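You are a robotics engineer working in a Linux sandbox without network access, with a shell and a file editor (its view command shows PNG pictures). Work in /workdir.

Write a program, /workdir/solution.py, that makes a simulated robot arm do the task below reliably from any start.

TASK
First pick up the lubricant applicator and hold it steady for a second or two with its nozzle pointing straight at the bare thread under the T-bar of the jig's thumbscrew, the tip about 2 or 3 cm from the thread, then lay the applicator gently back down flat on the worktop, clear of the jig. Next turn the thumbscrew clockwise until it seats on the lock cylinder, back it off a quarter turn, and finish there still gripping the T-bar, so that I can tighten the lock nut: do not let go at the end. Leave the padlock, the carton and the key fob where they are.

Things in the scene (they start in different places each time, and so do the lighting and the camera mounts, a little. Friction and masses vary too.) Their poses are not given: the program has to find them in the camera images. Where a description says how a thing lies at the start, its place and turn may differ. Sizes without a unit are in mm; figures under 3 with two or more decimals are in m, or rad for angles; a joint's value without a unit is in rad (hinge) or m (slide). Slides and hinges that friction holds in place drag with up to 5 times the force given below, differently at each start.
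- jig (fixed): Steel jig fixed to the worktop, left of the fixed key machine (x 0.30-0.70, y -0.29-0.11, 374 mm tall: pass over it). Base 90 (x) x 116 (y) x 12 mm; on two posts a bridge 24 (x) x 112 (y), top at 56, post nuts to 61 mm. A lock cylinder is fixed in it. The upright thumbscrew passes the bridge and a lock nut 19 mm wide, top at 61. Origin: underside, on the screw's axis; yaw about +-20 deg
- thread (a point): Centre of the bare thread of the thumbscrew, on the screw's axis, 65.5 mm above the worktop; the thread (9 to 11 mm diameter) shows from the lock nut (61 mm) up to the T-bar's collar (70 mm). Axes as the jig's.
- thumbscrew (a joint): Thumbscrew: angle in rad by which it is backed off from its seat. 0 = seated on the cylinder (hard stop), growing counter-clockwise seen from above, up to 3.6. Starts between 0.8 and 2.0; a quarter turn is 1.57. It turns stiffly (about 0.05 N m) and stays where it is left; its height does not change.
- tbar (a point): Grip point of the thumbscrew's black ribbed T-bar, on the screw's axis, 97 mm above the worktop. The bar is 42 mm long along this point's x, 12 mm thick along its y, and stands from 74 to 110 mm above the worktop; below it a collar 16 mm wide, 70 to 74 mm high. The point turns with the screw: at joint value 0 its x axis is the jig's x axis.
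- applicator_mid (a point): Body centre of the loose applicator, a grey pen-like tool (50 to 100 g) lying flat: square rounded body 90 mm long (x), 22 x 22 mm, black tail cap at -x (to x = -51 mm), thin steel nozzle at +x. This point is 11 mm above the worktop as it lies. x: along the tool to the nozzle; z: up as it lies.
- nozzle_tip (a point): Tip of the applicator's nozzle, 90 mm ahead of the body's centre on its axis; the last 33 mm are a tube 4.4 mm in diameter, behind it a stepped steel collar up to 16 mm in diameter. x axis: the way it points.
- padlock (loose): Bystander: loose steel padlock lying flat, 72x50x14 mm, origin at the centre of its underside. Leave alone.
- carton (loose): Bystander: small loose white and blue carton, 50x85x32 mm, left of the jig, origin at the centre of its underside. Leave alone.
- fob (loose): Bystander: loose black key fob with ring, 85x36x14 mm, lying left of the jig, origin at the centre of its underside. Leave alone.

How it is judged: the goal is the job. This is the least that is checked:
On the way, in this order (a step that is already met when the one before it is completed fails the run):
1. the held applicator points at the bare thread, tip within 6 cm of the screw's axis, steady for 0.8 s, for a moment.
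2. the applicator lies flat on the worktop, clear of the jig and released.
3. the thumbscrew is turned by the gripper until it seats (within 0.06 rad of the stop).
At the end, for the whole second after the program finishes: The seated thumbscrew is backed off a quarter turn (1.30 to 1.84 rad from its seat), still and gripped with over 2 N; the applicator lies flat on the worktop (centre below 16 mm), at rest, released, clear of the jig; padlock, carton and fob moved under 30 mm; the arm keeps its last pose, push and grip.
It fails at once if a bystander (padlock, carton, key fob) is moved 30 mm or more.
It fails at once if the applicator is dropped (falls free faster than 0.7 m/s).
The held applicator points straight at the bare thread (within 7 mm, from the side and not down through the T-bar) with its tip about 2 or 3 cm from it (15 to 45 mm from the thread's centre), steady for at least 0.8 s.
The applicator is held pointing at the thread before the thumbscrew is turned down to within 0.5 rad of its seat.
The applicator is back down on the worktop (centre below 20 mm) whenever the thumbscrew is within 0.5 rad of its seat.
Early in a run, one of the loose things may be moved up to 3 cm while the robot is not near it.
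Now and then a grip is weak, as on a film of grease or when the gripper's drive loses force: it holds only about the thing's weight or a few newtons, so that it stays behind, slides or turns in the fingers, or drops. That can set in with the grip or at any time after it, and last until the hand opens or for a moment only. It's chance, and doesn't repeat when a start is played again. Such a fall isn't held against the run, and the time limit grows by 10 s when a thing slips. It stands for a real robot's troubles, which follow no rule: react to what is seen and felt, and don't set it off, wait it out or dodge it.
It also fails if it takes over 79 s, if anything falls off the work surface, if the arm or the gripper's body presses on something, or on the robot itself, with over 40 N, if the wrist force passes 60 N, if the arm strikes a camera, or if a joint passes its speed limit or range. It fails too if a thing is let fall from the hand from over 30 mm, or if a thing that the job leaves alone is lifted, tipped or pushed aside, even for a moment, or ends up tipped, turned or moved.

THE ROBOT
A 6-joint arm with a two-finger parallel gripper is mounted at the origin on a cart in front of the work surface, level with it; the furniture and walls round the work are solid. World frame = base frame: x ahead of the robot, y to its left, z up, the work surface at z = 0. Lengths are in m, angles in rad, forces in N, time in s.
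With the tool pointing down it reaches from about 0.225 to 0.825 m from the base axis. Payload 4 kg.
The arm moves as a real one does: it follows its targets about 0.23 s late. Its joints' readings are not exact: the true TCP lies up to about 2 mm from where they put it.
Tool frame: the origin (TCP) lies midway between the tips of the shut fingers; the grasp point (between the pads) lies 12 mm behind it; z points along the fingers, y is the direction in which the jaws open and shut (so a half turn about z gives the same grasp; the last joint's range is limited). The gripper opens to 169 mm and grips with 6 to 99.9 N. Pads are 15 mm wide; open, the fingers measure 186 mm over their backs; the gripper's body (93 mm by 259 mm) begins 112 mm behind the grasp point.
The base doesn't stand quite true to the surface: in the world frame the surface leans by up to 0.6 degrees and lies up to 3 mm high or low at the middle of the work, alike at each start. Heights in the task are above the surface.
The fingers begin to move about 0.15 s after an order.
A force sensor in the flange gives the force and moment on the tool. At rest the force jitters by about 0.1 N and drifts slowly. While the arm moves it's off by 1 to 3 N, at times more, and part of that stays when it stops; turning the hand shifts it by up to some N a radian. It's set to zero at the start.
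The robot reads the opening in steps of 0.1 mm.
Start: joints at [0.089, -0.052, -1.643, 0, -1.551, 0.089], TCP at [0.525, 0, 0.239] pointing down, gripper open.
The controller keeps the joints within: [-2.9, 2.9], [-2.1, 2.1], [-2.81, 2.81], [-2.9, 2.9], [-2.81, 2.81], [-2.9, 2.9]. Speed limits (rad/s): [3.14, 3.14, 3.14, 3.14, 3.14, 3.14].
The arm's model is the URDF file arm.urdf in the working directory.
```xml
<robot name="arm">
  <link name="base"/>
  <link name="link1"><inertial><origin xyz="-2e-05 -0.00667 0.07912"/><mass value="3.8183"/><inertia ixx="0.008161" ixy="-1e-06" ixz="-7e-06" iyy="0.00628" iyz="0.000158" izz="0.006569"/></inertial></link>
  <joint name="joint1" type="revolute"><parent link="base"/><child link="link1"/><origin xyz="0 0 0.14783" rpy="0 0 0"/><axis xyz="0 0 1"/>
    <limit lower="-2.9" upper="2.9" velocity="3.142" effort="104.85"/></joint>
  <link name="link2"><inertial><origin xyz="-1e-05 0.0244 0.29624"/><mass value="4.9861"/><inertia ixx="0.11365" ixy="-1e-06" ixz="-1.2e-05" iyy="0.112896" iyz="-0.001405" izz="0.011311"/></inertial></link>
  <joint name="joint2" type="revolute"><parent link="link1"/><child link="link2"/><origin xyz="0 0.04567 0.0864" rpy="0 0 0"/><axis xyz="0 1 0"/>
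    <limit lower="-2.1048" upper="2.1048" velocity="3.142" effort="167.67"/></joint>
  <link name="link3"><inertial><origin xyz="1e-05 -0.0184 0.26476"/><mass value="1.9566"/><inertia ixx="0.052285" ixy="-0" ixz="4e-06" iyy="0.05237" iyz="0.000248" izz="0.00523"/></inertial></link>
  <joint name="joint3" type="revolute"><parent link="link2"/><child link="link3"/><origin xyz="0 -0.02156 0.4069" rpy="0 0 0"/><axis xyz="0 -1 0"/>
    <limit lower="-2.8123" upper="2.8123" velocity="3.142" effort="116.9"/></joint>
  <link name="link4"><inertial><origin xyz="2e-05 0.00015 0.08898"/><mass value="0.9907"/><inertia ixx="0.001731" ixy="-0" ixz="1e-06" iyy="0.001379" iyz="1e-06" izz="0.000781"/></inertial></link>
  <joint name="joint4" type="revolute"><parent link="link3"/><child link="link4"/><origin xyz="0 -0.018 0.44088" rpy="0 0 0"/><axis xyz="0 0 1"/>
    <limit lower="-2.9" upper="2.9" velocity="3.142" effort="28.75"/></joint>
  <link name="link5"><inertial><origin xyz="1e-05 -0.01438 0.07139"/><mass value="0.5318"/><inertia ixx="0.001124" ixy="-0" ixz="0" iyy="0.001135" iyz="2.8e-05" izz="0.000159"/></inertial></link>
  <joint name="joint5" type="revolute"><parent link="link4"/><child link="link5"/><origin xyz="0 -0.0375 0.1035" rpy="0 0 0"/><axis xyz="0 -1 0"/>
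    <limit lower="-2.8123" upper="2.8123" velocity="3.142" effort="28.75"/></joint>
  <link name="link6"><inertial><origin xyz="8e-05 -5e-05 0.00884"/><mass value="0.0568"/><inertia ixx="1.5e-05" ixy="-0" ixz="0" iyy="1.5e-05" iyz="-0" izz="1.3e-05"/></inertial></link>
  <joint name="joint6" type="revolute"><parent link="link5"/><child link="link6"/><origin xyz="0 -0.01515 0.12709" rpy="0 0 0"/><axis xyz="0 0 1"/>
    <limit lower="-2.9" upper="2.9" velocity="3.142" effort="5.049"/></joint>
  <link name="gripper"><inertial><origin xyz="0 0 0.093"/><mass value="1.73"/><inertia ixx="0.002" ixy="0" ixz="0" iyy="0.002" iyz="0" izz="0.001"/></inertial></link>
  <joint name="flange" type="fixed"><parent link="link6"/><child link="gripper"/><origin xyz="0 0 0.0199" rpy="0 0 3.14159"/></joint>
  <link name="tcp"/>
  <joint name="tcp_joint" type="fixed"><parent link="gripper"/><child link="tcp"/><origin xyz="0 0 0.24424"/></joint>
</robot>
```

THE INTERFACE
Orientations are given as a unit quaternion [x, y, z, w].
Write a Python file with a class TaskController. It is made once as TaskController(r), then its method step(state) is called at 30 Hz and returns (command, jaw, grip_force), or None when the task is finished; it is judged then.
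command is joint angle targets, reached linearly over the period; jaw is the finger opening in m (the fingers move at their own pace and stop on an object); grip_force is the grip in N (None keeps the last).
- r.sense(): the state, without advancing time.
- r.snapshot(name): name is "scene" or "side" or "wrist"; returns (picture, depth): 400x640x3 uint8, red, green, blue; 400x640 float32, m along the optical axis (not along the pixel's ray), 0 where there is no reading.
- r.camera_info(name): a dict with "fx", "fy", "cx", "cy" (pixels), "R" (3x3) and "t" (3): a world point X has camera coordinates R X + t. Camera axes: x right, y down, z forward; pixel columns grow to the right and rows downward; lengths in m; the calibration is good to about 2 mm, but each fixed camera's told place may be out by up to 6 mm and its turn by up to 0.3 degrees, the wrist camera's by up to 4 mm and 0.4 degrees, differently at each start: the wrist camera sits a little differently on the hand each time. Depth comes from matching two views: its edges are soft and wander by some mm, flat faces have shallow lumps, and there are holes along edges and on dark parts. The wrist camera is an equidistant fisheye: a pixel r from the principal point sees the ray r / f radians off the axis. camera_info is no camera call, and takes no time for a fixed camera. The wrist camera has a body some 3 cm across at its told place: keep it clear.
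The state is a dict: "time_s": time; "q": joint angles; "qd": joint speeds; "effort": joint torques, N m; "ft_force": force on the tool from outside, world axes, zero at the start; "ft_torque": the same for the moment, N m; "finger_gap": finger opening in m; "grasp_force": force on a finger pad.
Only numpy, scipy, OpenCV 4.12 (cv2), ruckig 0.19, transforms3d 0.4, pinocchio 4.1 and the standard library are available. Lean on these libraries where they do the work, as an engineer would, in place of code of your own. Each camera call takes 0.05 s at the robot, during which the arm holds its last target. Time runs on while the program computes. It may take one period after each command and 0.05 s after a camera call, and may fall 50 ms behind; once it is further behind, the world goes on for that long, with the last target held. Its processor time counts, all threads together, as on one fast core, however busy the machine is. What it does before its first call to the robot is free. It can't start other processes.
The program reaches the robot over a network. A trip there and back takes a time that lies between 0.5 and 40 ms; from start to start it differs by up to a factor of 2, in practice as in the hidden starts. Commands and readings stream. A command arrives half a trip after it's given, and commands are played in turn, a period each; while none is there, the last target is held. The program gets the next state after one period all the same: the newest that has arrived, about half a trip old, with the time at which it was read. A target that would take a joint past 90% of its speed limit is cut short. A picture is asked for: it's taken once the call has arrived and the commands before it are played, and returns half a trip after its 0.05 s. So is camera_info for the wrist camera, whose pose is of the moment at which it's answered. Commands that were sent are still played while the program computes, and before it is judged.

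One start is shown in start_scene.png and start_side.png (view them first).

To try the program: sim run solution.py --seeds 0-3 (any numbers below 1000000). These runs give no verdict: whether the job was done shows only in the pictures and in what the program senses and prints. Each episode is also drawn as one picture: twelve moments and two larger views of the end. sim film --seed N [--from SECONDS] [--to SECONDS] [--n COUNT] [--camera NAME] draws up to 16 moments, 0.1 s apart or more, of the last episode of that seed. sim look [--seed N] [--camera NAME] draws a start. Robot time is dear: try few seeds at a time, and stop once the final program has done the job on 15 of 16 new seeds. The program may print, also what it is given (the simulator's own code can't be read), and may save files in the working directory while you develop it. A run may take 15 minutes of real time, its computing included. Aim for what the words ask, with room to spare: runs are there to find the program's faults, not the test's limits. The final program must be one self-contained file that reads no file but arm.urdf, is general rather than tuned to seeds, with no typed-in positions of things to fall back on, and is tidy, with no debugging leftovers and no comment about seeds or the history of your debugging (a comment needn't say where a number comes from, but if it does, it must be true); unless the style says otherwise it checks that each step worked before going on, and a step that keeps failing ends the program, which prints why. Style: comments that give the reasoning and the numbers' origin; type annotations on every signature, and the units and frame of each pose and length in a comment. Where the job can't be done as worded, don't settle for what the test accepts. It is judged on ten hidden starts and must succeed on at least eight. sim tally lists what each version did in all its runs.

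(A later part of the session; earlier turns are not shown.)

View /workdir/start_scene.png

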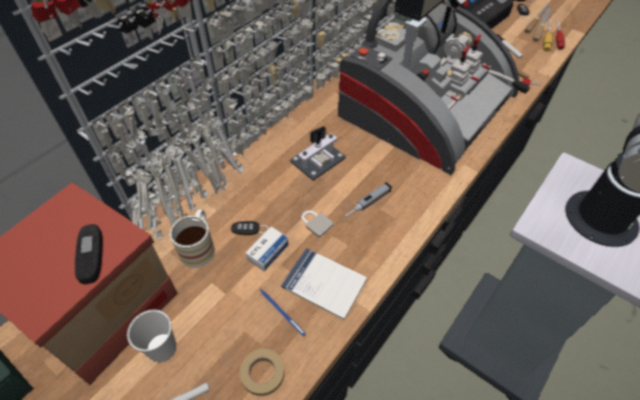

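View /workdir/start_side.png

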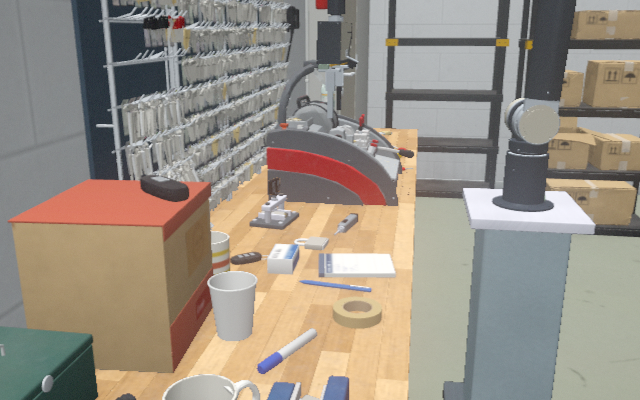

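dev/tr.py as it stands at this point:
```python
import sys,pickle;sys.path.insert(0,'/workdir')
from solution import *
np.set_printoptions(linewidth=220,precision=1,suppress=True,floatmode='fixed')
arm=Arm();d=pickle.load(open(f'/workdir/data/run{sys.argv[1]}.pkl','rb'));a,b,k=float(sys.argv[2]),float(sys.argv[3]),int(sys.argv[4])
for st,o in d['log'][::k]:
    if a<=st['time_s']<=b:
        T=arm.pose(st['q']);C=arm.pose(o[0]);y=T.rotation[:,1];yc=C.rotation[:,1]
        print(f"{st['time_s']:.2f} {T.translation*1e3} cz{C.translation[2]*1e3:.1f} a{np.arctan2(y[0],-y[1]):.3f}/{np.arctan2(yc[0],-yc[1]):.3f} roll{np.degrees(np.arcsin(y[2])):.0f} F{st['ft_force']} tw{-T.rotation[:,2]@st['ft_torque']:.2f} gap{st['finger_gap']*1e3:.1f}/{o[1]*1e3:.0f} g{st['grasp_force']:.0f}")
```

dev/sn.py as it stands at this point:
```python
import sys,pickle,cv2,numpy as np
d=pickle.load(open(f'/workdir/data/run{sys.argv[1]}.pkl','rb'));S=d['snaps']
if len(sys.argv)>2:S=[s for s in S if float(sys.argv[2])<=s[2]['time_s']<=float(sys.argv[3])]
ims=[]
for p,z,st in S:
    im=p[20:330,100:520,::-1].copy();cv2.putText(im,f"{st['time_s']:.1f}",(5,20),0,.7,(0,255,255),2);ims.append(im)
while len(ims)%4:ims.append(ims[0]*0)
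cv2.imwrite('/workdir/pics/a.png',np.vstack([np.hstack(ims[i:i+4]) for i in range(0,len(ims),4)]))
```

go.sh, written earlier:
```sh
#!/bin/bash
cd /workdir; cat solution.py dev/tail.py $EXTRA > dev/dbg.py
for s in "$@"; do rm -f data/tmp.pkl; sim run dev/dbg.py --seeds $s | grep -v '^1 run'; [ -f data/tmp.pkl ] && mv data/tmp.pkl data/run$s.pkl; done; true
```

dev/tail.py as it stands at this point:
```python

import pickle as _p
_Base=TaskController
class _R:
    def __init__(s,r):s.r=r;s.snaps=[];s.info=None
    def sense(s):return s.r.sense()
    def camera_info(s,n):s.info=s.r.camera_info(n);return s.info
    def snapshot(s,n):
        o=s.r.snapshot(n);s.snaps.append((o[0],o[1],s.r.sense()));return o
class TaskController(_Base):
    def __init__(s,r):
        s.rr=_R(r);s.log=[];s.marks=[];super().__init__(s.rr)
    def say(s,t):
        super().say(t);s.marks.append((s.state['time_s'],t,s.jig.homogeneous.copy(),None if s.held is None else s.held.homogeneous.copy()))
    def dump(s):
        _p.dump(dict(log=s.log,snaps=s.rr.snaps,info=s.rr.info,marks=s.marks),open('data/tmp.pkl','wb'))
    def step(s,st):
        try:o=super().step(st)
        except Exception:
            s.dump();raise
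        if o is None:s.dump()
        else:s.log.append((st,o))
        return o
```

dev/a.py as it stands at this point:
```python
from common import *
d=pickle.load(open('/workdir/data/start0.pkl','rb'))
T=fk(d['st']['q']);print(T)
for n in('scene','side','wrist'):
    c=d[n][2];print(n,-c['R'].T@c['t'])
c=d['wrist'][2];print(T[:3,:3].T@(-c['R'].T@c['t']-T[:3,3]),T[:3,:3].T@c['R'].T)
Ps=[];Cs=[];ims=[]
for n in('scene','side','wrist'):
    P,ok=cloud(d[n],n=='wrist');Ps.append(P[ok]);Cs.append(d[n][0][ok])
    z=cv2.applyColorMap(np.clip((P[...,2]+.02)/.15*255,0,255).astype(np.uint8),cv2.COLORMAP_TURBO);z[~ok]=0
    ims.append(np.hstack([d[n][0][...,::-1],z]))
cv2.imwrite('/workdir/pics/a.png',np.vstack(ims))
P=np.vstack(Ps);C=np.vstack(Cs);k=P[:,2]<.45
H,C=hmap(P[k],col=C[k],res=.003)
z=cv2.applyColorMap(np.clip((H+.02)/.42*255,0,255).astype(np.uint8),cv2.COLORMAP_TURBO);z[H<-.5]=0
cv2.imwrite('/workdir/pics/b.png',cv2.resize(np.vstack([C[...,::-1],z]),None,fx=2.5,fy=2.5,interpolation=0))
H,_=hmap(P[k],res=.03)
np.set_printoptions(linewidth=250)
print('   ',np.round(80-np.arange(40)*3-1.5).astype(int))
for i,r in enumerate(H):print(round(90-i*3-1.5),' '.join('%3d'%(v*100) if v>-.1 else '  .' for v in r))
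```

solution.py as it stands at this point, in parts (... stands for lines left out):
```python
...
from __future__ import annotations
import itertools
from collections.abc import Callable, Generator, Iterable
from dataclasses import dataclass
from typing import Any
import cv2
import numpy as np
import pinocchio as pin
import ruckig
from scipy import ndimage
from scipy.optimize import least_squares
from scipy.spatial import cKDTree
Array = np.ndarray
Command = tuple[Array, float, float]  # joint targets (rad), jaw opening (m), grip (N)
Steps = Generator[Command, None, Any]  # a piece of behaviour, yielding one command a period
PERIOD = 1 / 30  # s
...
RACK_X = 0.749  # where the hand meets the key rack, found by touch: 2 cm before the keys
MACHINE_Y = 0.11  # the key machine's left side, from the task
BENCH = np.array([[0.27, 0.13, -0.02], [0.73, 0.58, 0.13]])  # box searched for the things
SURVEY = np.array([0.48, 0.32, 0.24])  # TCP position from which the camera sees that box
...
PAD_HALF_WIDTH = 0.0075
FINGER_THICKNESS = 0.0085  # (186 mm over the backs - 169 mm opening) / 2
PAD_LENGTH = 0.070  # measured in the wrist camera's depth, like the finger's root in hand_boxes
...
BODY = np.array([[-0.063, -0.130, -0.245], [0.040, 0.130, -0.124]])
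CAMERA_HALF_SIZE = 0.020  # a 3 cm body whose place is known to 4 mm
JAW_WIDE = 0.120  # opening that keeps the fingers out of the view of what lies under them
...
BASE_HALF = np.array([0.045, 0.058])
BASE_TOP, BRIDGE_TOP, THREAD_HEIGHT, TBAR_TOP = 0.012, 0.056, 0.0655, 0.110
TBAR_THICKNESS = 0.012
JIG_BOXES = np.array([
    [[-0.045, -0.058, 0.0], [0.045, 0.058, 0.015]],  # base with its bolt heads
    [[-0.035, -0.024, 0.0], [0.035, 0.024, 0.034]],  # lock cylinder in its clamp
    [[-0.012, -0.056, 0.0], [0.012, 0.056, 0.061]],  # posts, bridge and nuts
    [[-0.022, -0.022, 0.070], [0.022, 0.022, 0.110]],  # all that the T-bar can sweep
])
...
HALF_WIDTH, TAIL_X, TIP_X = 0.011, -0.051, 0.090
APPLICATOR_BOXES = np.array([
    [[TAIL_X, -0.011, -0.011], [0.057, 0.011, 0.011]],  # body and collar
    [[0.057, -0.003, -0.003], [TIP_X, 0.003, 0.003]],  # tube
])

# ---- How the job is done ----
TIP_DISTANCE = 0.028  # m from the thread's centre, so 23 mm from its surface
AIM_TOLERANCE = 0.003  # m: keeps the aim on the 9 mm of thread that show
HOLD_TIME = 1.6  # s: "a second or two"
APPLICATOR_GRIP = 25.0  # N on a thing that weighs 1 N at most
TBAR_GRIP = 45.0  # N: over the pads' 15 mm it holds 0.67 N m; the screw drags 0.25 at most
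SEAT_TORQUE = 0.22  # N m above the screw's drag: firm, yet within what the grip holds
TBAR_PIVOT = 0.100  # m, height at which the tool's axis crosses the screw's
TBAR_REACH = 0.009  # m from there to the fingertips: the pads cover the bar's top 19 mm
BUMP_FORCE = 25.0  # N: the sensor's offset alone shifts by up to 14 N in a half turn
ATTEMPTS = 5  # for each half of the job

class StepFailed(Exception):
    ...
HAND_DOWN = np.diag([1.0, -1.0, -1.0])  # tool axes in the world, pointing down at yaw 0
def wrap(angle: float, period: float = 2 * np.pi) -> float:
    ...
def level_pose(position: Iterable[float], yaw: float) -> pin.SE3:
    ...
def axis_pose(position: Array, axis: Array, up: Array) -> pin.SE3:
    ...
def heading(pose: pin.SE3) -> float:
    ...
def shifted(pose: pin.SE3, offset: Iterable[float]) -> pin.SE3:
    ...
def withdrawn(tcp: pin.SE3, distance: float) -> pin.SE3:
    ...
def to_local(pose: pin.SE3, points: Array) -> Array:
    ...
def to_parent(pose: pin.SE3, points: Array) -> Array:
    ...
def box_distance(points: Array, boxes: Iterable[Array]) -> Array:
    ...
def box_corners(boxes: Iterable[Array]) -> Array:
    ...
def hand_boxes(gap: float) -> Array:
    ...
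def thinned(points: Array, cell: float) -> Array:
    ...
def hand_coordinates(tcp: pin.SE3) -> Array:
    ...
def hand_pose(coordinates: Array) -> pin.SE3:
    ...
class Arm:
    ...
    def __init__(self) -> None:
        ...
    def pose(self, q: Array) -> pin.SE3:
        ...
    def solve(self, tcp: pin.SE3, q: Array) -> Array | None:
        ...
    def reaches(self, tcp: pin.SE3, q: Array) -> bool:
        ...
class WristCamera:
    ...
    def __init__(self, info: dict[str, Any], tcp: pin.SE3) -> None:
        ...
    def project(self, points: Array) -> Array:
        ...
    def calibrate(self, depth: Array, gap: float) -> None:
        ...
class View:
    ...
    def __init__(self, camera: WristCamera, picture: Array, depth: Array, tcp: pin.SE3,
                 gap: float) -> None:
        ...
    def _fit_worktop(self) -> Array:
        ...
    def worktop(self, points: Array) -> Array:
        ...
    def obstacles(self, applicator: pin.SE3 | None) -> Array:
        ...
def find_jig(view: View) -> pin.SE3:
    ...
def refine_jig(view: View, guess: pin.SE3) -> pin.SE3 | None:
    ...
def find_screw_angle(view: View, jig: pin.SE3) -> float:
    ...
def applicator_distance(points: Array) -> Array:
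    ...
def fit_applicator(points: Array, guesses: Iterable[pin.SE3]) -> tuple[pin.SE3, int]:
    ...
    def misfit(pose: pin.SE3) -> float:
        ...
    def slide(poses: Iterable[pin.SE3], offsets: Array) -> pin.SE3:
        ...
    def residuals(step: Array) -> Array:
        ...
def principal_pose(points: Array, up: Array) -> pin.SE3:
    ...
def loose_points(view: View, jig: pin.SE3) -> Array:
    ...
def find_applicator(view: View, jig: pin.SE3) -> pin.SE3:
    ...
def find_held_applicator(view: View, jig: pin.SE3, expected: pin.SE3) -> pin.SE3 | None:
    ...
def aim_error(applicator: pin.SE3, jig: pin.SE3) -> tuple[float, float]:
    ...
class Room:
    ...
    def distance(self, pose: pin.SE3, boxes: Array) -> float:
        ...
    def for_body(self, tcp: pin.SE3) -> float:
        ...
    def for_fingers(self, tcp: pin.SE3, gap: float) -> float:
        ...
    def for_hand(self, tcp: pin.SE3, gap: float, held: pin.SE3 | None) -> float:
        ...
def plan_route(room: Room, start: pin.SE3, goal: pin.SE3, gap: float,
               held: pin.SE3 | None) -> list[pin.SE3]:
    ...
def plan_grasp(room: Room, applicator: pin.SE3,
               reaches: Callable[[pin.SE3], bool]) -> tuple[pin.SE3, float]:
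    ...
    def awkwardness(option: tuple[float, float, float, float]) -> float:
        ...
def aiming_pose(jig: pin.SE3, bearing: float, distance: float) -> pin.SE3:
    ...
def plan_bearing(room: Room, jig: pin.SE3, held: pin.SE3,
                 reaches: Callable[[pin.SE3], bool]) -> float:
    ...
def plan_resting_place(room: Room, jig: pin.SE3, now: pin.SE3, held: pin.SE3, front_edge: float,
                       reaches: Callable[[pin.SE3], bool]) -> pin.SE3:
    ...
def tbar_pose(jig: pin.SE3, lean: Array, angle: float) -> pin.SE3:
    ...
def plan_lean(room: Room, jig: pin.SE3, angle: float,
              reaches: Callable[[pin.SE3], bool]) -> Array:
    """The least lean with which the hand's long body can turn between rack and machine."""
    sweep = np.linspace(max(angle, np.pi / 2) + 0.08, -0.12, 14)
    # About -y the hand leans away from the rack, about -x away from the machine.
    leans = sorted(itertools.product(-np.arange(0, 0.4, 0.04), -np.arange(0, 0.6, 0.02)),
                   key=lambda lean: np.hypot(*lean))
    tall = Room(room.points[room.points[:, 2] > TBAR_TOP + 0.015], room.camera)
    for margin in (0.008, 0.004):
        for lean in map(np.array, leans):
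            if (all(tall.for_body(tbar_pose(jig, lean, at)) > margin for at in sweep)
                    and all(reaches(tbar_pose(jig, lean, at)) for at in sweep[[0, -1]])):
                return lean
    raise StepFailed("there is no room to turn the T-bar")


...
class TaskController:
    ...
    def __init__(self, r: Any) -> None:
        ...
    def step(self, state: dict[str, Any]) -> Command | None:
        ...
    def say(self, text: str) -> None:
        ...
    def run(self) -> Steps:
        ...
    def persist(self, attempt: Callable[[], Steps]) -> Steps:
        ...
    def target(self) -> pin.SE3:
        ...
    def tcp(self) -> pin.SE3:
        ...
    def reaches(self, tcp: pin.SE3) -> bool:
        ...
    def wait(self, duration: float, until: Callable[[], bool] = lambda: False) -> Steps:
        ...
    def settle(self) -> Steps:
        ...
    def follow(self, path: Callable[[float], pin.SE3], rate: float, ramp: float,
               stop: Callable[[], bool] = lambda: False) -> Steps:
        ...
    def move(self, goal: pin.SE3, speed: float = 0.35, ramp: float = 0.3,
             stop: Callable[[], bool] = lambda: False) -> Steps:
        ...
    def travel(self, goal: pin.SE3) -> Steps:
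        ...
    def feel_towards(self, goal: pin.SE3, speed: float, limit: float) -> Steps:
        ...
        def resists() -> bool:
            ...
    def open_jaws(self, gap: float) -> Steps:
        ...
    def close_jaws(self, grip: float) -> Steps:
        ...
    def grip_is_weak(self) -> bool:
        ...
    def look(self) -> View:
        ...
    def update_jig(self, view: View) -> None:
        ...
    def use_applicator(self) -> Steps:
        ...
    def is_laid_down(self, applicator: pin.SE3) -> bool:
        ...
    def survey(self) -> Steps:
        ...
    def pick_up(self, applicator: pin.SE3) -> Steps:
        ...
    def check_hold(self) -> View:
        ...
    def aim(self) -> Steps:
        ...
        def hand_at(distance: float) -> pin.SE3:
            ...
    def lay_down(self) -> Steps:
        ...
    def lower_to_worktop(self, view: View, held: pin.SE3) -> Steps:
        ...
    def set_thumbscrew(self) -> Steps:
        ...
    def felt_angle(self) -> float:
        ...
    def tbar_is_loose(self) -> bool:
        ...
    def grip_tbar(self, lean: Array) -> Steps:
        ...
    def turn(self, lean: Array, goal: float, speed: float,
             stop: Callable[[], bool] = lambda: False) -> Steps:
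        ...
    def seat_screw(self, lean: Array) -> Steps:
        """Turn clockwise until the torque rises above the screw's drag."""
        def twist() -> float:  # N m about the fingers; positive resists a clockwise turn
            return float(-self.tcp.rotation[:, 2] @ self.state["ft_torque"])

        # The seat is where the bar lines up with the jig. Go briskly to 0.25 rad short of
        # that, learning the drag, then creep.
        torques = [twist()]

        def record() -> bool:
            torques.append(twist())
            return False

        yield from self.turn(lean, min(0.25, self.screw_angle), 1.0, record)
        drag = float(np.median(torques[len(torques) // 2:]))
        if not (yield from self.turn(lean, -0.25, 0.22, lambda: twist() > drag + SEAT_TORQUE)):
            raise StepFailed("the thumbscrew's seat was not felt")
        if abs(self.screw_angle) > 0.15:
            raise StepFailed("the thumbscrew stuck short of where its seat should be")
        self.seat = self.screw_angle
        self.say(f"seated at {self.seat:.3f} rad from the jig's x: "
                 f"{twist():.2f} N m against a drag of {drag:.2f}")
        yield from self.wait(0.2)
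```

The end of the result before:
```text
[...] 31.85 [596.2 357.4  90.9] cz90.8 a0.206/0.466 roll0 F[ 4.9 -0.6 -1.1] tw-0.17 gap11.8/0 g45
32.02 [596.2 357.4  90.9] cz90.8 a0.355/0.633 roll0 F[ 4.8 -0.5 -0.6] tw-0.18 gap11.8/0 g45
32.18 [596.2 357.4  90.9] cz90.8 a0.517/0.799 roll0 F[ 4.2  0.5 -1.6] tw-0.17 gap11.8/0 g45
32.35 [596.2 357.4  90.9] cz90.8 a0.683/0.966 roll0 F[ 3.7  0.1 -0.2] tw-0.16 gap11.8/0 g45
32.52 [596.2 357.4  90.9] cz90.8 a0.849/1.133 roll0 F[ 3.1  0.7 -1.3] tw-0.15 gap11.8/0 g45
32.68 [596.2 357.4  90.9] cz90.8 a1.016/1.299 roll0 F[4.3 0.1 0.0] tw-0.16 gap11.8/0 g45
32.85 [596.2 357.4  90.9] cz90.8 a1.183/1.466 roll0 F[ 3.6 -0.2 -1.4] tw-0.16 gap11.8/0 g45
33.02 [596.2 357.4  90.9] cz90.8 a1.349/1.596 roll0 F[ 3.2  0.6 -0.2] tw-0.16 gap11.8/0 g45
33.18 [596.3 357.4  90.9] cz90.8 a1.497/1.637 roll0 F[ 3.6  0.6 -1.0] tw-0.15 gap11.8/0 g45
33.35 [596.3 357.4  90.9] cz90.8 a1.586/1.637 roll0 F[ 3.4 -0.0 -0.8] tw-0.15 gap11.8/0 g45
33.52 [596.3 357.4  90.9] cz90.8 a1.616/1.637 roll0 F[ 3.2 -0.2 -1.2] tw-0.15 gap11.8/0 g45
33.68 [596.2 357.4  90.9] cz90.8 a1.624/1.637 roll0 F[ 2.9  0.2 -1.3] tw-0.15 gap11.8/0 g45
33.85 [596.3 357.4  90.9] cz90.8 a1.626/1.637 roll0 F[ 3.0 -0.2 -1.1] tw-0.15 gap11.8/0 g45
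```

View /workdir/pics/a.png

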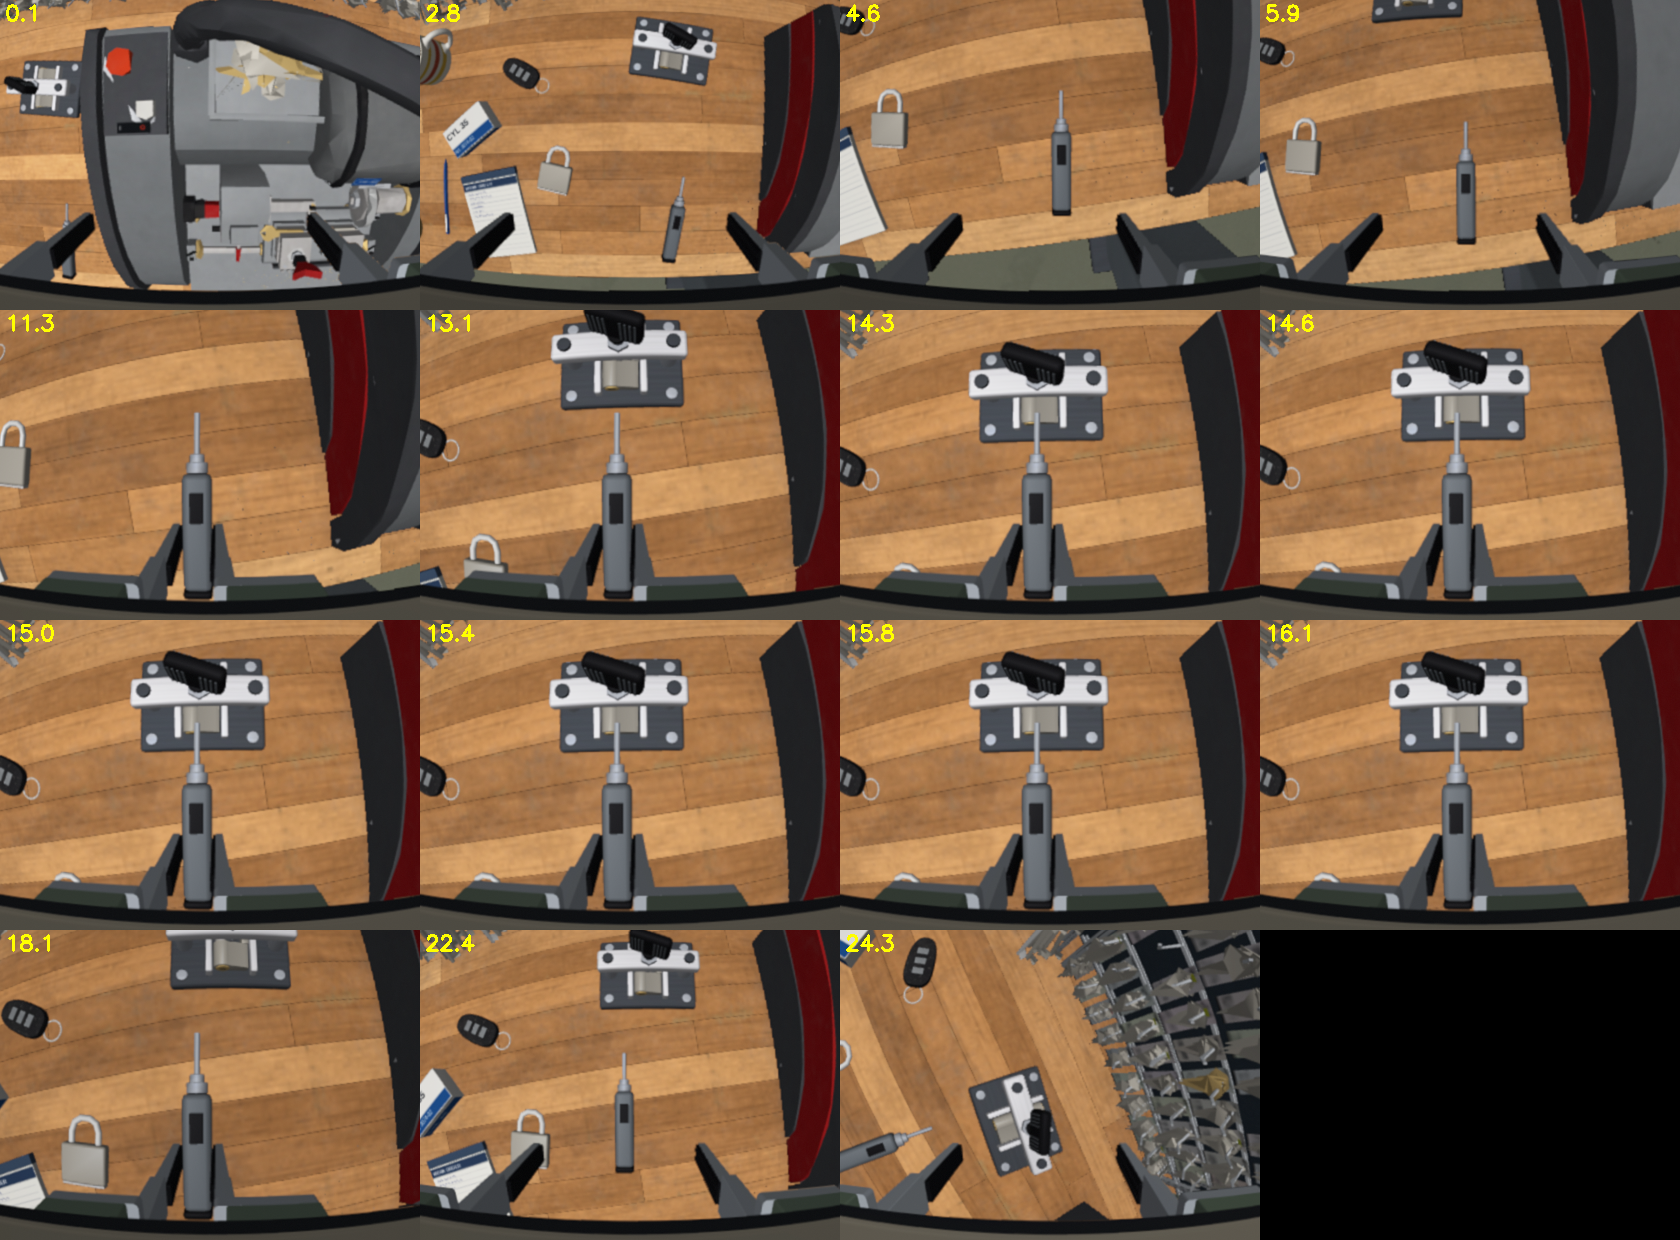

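```bash
cd /workdir; python3 - <<'E'
s=open('solution.py').read()
old=s[s.index("        if not (yield from self.turn(lean, -0.25"):s.index("        self.seat = self.screw_angle")]
new='''
        def stopped() -> bool:
            # A leaning hand's pads rub on the bar, which can feel like a light seat. That is
            # believed only once the bar has come in line; before then it takes a hard stop.
            return twist() > drag + (SEAT_TORQUE if self.felt_angle() < 0 else 3 * SEAT_TORQUE)

        if not (yield from self.turn(lean, -0.25, 0.22, stopped)):
            raise StepFailed("the thumbscrew's seat was not felt")
        if not -0.12 < self.screw_angle < 0.04:
            raise StepFailed("the thumbscrew stopped, but not where its seat should be")
'''
s=s.replace(old,new).replace("for margin in (0.008, 0.004):\n        for lean","for margin in (0.011, 0.006):  # closing on the bar can draw the hand 3 mm aside\n        for lean")
s=s.replace("TBAR_GRIP = 45.0  # N: over the pads' 15 mm it holds 0.67 N m","TBAR_GRIP = 40.0  # N: over the pads' 15 mm it holds 0.6 N m")
open('solution.py','w').write(s)
t=open('dev/tail.py').read()
t=t.replace("        super().say(t);","        if t.startswith('held the aim'):s.side=s.rr.r.snapshot('side')+(s.rr.r.camera_info('side'),)\n        super().say(t);").replace("marks=s.marks)","marks=s.marks,side=getattr(s,'side',None))")
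open('dev/tail.py','w').write(t)
E
cat > dev/release.py <<'E'
_B2=TaskController
class TaskController(_B2):
    def run(s):
        yield from super().run()
        if s.seat is not None:
            yield from s.open_jaws(.06)
            yield from s.move(withdrawn(s.target,.06));s.jaw=.12
            yield from s.settle()
            print('CHECK screw',[round(find_screw_angle(s.look(),s.jig),2) for _ in range(4)])
E
EXTRA=dev/release.py dev/go.sh 1 5 8 11
cat > dev/side.py <<'E'
import sys,pickle,cv2,numpy as np
ims=[]
for s in sys.argv[1:]:
    d=pickle.load(open(f'/workdir/data/run{s}.pkl','rb'))
    if d['side'] is None:continue
    p,z,c=d['side'];J=[m for m in d['marks'] if m[1].startswith('held the')][0][2]
    Y=c['R']@(J[:3,3]+[0,0,.0655])+c['t'];u,v=int(c['cx']+c['fx']*Y[0]/Y[2]),int(c['cy']+c['fy']*Y[1]/Y[2])
    ims.append(cv2.resize(p[v-30:v+25,u-25:u+85,::-1],None,fx=7,fy=7,interpolation=cv2.INTER_CUBIC))
if len(ims)%2:ims.append(ims[0]*0)
cv2.imwrite('/workdir/pics/b.png',np.vstack([np.hstack(ims[i:i+2]) for i in range(0,len(ims),2)]))
E
python3 dev/side.py 1 5 8 11
```

View /workdir/pics/b.png

```text
seed 1: ran (51.41 s, 0.64 s of it while the program computed)
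  peaks (forces smoothed over 0.04 s; joint_speed as a share of its limit): {'wrist_N': 12.76, 'joint_speed': 0.55}
  printed:
      2.9 s  jig at [0.65 0.29], yaw -0.16, screw at 1.68; applicator at [0.552 0.302 0.011], yaw -2.65
      9.9 s  trying again: the grip on the applicator went weak
     17.2 s  jig at [0.65 0.29], yaw -0.16, screw at 1.65; applicator at [0.512 0.331 0.012], yaw -2.64
     24.2 s  holding the applicator
     29.7 s  held the aim: 0.2 mm off the thread's centre, tip 28 mm from it
     36.1 s  the applicator lies flat on the worktop, clear of the jig
     41.5 s  gripping the T-bar at 1.67 rad, leaning 21 deg
     45.1 s  seated at -0.025 rad from the jig's x: 0.46 N m against a drag of 0.24
     48.3 s  backed off 1.56 rad, gripping with 44 N
     48.3 s  done: holding the T-bar a quarter turn from its seat
    CHECK screw [np.float64(1.51), np.float64(1.53), np.float64(1.53), np.float64(1.53)]
seed 1 drawn, picture: /workdir/pics/film_23_1.png
seed 5: ran (38.43 s, 0.38 s of it while the program computed)
  peaks (forces smoothed over 0.04 s; joint_speed as a share of its limit): {'wrist_N': 7.79, 'joint_speed': 0.57}
  printed:
      2.9 s  jig at [0.605 0.337], yaw -0.45, screw at 1.29; applicator at [0.544 0.24  0.006], yaw 2.48
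     12.2 s  holding the applicator
     17.7 s  held the aim: 1.4 mm off the thread's centre, tip 28 mm from it
     24.1 s  the applicator lies flat on the worktop, clear of the jig
     29.0 s  gripping the T-bar at 1.26 rad, leaning 2 deg
     32.1 s  seated at -0.033 rad from the jig's x: 0.45 N m against a drag of 0.22
     35.3 s  backed off 1.56 rad, gripping with 41 N
     35.3 s  done: holding the T-bar a quarter turn from its seat
    CHECK screw [np.float64(1.51), np.float64(1.49), np.float64(1.5), np.float64(1.51)]
seed 5 drawn, picture: /workdir/pics/film_24_5.png
seed 8: ran (37.01 s, 0.49 s of it while the program computed)
  peaks (forces smoothed over 0.04 s; joint_speed as a share of its limit): {'wrist_N': 15.81, 'joint_speed': 0.57}
  printed:
      2.9 s  jig at [0.649 0.233], yaw -0.41, screw at 1.69; applicator at [0.464 0.334 0.011], yaw -1.54
     10.3 s  holding the applicator
     15.2 s  held the aim: 0.6 mm off the thread's centre, tip 28 mm from it
     21.5 s  the applicator lies flat on the worktop, clear of the jig
     27.2 s  gripping the T-bar at 1.64 rad, leaning 23 deg
     30.8 s  seated at -0.035 rad from the jig's x: 0.58 N m against a drag of 0.26
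     33.9 s  backed off 1.56 rad, gripping with 44 N
     33.9 s  done: holding the T-bar a quarter turn from its seat
    CHECK screw [np.float64(1.52), np.float64(1.51), np.float64(1.53), np.float64(1.51)]
seed 8 drawn, picture: /workdir/pics/film_25_8.png
seed 11: ran (40.33 s, 0.88 s of it while the program computed)
  peaks (forces smoothed over 0.04 s; joint_speed as a share of its limit): {'wrist_N': 11.7, 'joint_speed': 0.57}
  printed:
      2.9 s  jig at [0.64  0.235], yaw -0.63, screw at 1.89; applicator at [0.5   0.271 0.007], yaw 2.63
     12.1 s  holding the applicator
     18.3 s  held the aim: 0.3 mm off the thread's centre, tip 28 mm from it
     24.7 s  the applicator lies flat on the worktop, clear of the jig
     30.2 s  gripping the T-bar at 1.99 rad, leaning 19 deg
     34.0 s  seated at -0.003 rad from the jig's x: 0.43 N m against a drag of 0.06
     37.2 s  backed off 1.56 rad, gripping with 44 N
     37.2 s  done: holding the T-bar a quarter turn from its seat
    CHECK screw [np.float64(1.59), np.float64(1.56), np.float64(1.59), np.float64(1.53)]
seed 11 drawn, picture: /workdir/pics/film_26_11.png
```

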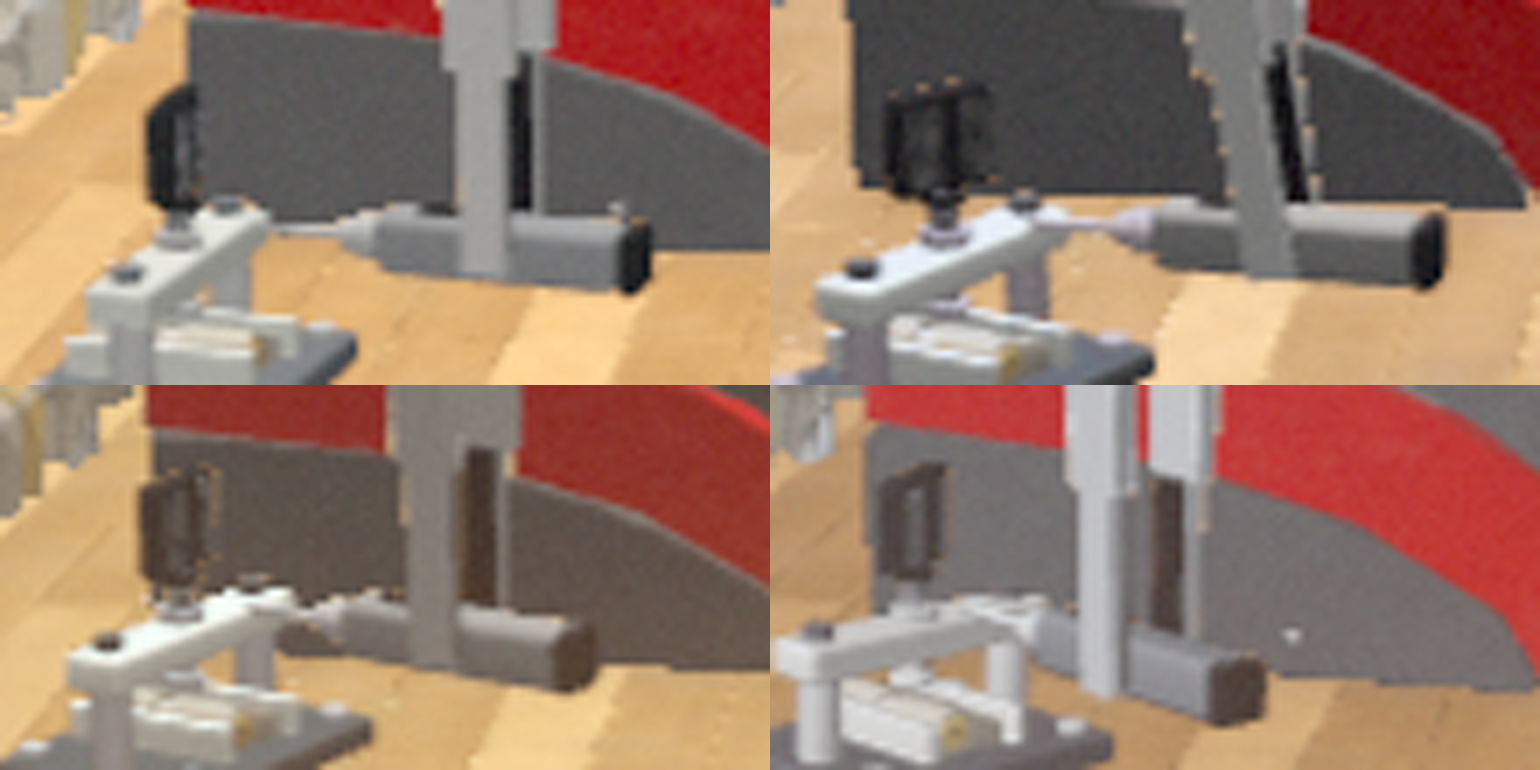

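```bash
cd /workdir; python3 dev/tr.py 1 6.8 15.5 3; python3 dev/sn.py 1 0 25
```

View /workdir/pics/a.png

```text
6.88 [553.2 302.3  24.9] cz18.3 a0.497/0.498 roll-0 F[ 2.0  2.7 -0.1] tw0.04 gap44.0/44 g0
6.98 [553.1 302.2  22.6] cz15.8 a0.498/0.498 roll-0 F[2.1 2.2 0.3] tw0.03 gap44.0/44 g0
7.08 [553.1 302.2  20.2] cz13.3 a0.497/0.498 roll-0 F[1.6 1.7 0.4] tw0.02 gap44.0/44 g0
7.18 [553.1 302.2  17.7] cz10.8 a0.498/0.498 roll-0 F[ 0.6  2.2 -0.5] tw0.03 gap44.0/44 g0
7.28 [553.1 302.2  15.2] cz8.3 a0.497/0.498 roll-0 F[1.4 1.3 0.0] tw0.03 gap44.0/44 g0
7.38 [553.1 302.2  12.8] cz6.0 a0.497/0.498 roll-0 F[1.1 1.4 0.7] tw0.02 gap44.0/44 g0
7.48 [553.1 302.2  10.3] cz5.1 a0.497/0.498 roll-0 F[1.1 2.3 0.5] tw0.04 gap44.0/44 g0
7.58 [553.1 302.2   7.9] cz5.1 a0.497/0.498 roll-0 F[1.2 2.1 0.3] tw0.03 gap44.0/44 g0
7.68 [553.1 302.2   6.4] cz5.1 a0.497/0.498 roll-0 F[2.1 1.4 0.4] tw0.03 gap44.0/44 g0
7.78 [553.1 302.2   5.7] cz5.1 a0.497/0.498 roll-0 F[2.0 1.7 0.7] tw0.02 gap44.0/44 g0
7.88 [553.1 302.2   5.4] cz5.1 a0.497/0.498 roll-0 F[2.1 2.0 0.6] tw0.02 gap44.0/44 g0
7.98 [553.2 302.3   5.3] cz5.1 a0.498/0.498 roll-0 F[2.2 1.6 0.7] tw0.02 gap44.0/0 g0
8.08 [553.1 302.3   5.2] cz5.1 a0.497/0.498 roll-0 F[2.3 1.7 0.9] tw0.03 gap44.0/0 g0
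8.18 [553.1 302.2   5.2] cz5.1 a0.498/0.498 roll-0 F[2.6 1.9 0.8] tw0.02 gap37.0/0 g0
8.28 [553.2 302.2   5.2] cz5.1 a0.497/0.498 roll-0 F[1.6 1.9 1.7] tw0.02 gap21.8/0 g25
8.38 [553.2 302.2   5.2] cz5.1 a0.497/0.498 roll-0 F[2.0 1.5 1.4] tw0.02 gap21.8/0 g25
8.48 [553.2 302.2   5.2] cz5.1 a0.497/0.498 roll-0 F[2.0 1.4 1.1] tw0.02 gap21.8/0 g25
8.58 [553.2 302.2   5.2] cz5.4 a0.497/0.498 roll-0 F[1.8 1.5 1.2] tw0.03 gap21.8/0 g25
8.68 [553.2 302.2   5.2] cz8.7 a0.497/0.498 roll-0 F[1.9 1.5 1.3] tw0.02 gap21.8/0 g25
8.78 [553.2 302.2   5.2] cz17.1 a0.497/0.498 roll-0 F[1.7 1.5 1.2] tw0.02 gap21.8/0 g25
8.88 [552.5 301.8   5.3] cz29.9 a0.497/0.498 roll-0 F[ 1.8  1.8 -0.6] tw0.03 gap21.8/0 g25
8.98 [550.3 300.4   8.9] cz43.7 a0.497/0.498 roll0 F[ 1.3  2.0 -2.6] tw0.04 gap21.8/0 g25
9.08 [550.5 300.5  19.2] cz53.7 a0.497/0.498 roll0 F[ 2.2  0.9 -1.6] tw0.02 gap21.8/0 g25
9.18 [552.8 302.0  32.2] cz58.8 a0.497/0.498 roll-0 F[ 2.0  2.8 -0.3] tw0.03 gap21.8/0 g25
9.28 [553.7 302.5  44.1] cz59.6 a0.497/0.498 roll-0 F[1.9 2.9 0.2] tw0.05 gap22.0/0 g9
9.38 [553.7 302.6  52.3] cz59.6 a0.497/0.498 roll-0 F[ 0.4  1.8 -0.5] tw0.04 gap22.0/0 g8
9.48 [553.5 302.4  56.4] cz59.6 a0.497/0.498 roll-0 F[ 2.0  1.9 -0.7] tw0.01 gap22.0/0 g8
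9.58 [553.2 302.3  58.1] cz59.6 a0.497/0.498 roll-0 F[ 1.4  2.8 -0.0] tw0.04 gap22.0/0 g8
9.68 [553.1 302.2  58.8] cz59.6 a0.497/0.498 roll-0 F[ 2.0  2.3 -0.4] tw0.03 gap22.0/0 g8
9.78 [553.0 302.2  59.1] cz59.6 a0.497/0.498 roll-0 F[ 1.6  2.3 -0.2] tw0.04 gap22.0/0 g8
10.02 [553.1 302.2  59.5] cz59.6 a0.497/0.498 roll-0 F[ 1.2  2.4 -0.8] tw0.03 gap22.0/0 g8
10.12 [553.1 302.2  59.6] cz59.5 a0.497/0.498 roll-0 F[ 1.3  2.0 -0.8] tw0.02 gap22.0/0 g8
10.22 [553.1 302.7  60.7] cz59.3 a0.496/0.498 roll-0 F[ 3.1  1.9 -0.7] tw0.03 gap22.0/0 g8
10.32 [550.0 304.7  61.4] cz59.1 a0.494/0.498 roll0 F[ 3.2  0.9 -0.2] tw0.03 gap22.0/0 g8
10.42 [541.9 310.4  60.7] cz58.9 a0.495/0.498 roll0 F[ 1.8  1.8 -1.1] tw0.03 gap22.0/0 g8
10.52 [532.0 317.4  60.1] cz58.9 a0.496/0.498 roll0 F[ 2.3  0.6 -1.3] tw0.03 gap22.0/0 g8
10.62 [521.6 324.4  59.7] cz58.9 a0.500/0.498 roll0 F[ 0.2  5.3 -1.6] tw0.03 gap22.0/0 g8
10.72 [516.7 327.9  59.4] cz58.9 a0.501/0.498 roll-0 F[ 0.9  1.9 -0.2] tw0.02 gap22.0/0 g8
10.82 [514.7 329.3  59.2] cz58.9 a0.500/0.498 roll-0 F[ 1.6  2.6 -0.5] tw0.02 gap22.0/0 g8
10.92 [514.1 329.7  59.0] cz58.9 a0.499/0.498 roll-0 F[ 2.4  2.4 -0.6] tw0.03 gap22.0/0 g8
11.02 [513.9 329.7  58.9] cz58.9 a0.498/0.498 roll-0 F[ 2.3  2.3 -0.6] tw0.04 gap22.0/0 g8
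11.20 [514.0 329.6  58.9] cz58.2 a0.497/0.498 roll-0 F[ 2.5  2.1 -0.7] tw0.03 gap22.0/0 g8
11.30 [514.0 329.6  58.8] cz54.2 a0.497/0.498 roll-0 F[ 2.2  2.1 -0.9] tw0.02 gap22.0/0 g8
11.40 [514.2 329.6  58.5] cz46.2 a0.497/0.498 roll-0 F[ 2.6  2.0 -0.5] tw0.02 gap22.0/0 g8
11.50 [514.5 329.9  57.2] cz34.9 a0.497/0.498 roll-0 F[2.0 1.6 0.3] tw0.02 gap22.0/0 g8
11.60 [514.8 330.1  52.1] cz23.6 a0.497/0.498 roll-0 F[ 0.5  2.4 -0.1] tw0.04 gap22.0/0 g8
11.70 [514.6 329.9  43.1] cz15.6 a0.497/0.498 roll-0 F[ 0.7  2.0 -1.4] tw0.03 gap22.0/0 g8
11.80 [514.2 329.7  32.5] cz11.6 a0.497/0.498 roll-0 F[ 1.5  2.4 -0.7] tw0.03 gap22.0/0 g8
11.90 [513.9 329.5  23.2] cz10.9 a0.497/0.498 roll-0 F[1.4 2.6 0.2] tw0.03 gap22.0/0 g8
12.00 [513.8 329.4  16.8] cz10.9 a0.497/0.498 roll0 F[ 2.4  1.1 -1.7] tw0.01 gap22.0/0 g8
12.10 [513.9 329.5  13.4] cz10.9 a0.497/0.498 roll-0 F[ 2.2  2.2 -1.3] tw0.02 gap22.0/0 g8
12.20 [514.0 329.6  12.1] cz10.9 a0.497/0.498 roll-0 F[ 1.7  2.4 -0.7] tw0.02 gap22.0/0 g8
12.30 [514.1 329.6  11.5] cz10.9 a0.497/0.498 roll-0 F[1.6 2.4 0.1] tw0.02 gap22.0/0 g8
12.40 [514.1 329.6  11.3] cz10.8 a0.497/0.498 roll-0 F[1.5 1.7 0.0] tw0.03 gap22.0/0 g8
12.50 [514.1 329.6  11.1] cz10.2 a0.498/0.498 roll-0 F[1.4 2.2 0.2] tw0.03 gap22.0/0 g8
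12.60 [514.1 329.6  11.0] cz9.5 a0.498/0.498 roll-0 F[1.3 2.2 0.6] tw0.04 gap22.0/0 g8
12.70 [514.1 329.6  10.6] cz8.8 a0.497/0.498 roll-0 F[1.1 2.4 1.0] tw0.03 gap22.0/0 g8
12.80 [514.1 329.6  10.0] cz8.1 a0.497/0.498 roll-0 F[1.1 2.3 0.2] tw0.04 gap22.0/0 g8
12.90 [514.1 329.6   9.4] cz7.4 a0.497/0.498 roll-0 F[ 2.0  2.6 -0.1] tw0.04 gap22.0/0 g8
13.00 [514.0 329.6   8.7] cz6.7 a0.498/0.498 roll-0 F[1.7 1.4 0.1] tw0.02 gap22.0/0 g8
13.10 [514.0 329.5   8.0] cz6.0 a0.498/0.498 roll-0 F[ 1.5  2.2 -0.1] tw0.02 gap22.0/0 g8
13.20 [514.1 329.6   7.3] cz5.3 a0.498/0.498 roll-0 F[1.0 1.7 0.2] tw0.03 gap22.0/0 g8
13.30 [514.0 329.6   6.6] cz4.6 a0.498/0.498 roll-0 F[1.6 2.6 0.2] tw0.03 gap22.0/0 g8
13.40 [514.1 329.6   5.9] cz3.9 a0.498/0.498 roll-0 F[1.7 1.8 0.2] tw0.03 gap22.0/0 g8
13.50 [514.1 329.6   5.4] cz3.2 a0.498/0.498 roll-0 F[1.5 2.1 1.8] tw0.04 gap22.0/0 g8
13.60 [514.3 329.6   4.8] cz2.5 a0.498/0.498 roll-0 F[2.0 1.7 1.3] tw0.03 gap22.0/0 g8
13.70 [514.2 329.6   4.0] cz1.8 a0.498/0.498 roll-0 F[1.8 2.1 0.6] tw0.04 gap22.0/0 g8
13.80 [514.2 329.6   3.2] cz1.1 a0.497/0.498 roll-0 F[2.4 2.0 0.4] tw0.03 gap22.0/0 g8
13.90 [514.1 329.6   2.5] cz0.4 a0.497/0.498 roll-0 F[1.8 2.5 0.3] tw0.05 gap22.0/0 g8
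14.00 [514.1 329.6   1.7] cz-0.3 a0.497/0.498 roll-0 F[1.9 2.2 0.7] tw0.04 gap22.0/0 g8
14.10 [514.0 329.5   1.0] cz-1.0 a0.497/0.498 roll-0 F[1.4 2.5 0.9] tw0.03 gap22.0/0 g8
14.20 [514.0 329.5   0.3] cz-1.7 a0.497/0.498 roll-0 F[2.2 2.4 1.2] tw0.03 gap22.0/0 g8
14.30 [514.0 329.5  -0.4] cz-2.1 a0.497/0.498 roll-0 F[1.6 2.1 0.9] tw0.03 gap22.0/0 g8
14.40 [514.1 329.6  -0.9] cz-0.9 a0.497/0.497 roll-0 F[1.0 2.1 3.1] tw0.04 gap22.0/0 g9
14.50 [514.3 329.8  -0.9] cz-0.9 a0.499/0.497 roll-0 F[0.6 2.4 4.3] tw0.04 gap22.0/0 g8
14.60 [514.3 329.8  -0.9] cz-0.9 a0.499/0.497 roll-0 F[0.9 2.0 4.6] tw0.04 gap22.0/44 g8
14.70 [514.3 329.8  -0.9] cz-0.9 a0.499/0.497 roll-0 F[1.3 2.1 4.6] tw0.05 gap22.0/44 g8
14.80 [514.5 329.6  -0.9] cz-0.9 a0.499/0.497 roll0 F[2.4 0.0 4.2] tw0.05 gap23.8/44 g2
14.90 [516.3 326.9  -0.8] cz-0.9 a0.497/0.497 roll0 F[3.4 0.3 3.4] tw0.04 gap39.8/44 g1
15.00 [516.3 326.9  -0.7] cz-0.3 a0.498/0.497 roll0 F[ 3.6 -1.7  4.7] tw0.03 gap43.4/44 g2
15.10 [515.9 327.3  -0.8] cz7.5 a0.497/0.497 roll0 F[ 3.6 -2.5  5.7] tw0.02 gap43.9/44 g3
15.20 [515.7 327.6  -0.8] cz27.0 a0.497/0.497 roll0 F[ 4.2 -2.2  5.1] tw0.02 gap43.9/44 g3
15.30 [510.8 330.2   0.4] cz57.5 a0.490/0.497 roll-0 F[ 0.9  3.0 -3.5] tw0.02 gap44.0/44 g0
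15.40 [508.4 330.4  12.6] cz91.9 a0.499/0.497 roll-0 F[ 2.1  1.9 -1.7] tw0.04 gap44.0/44 g0
15.50 [510.0 331.0  35.6] cz119.4 a0.498/0.497 roll-0 F[ 2.8  2.1 -2.0] tw0.02 gap44.0/44 g0
```

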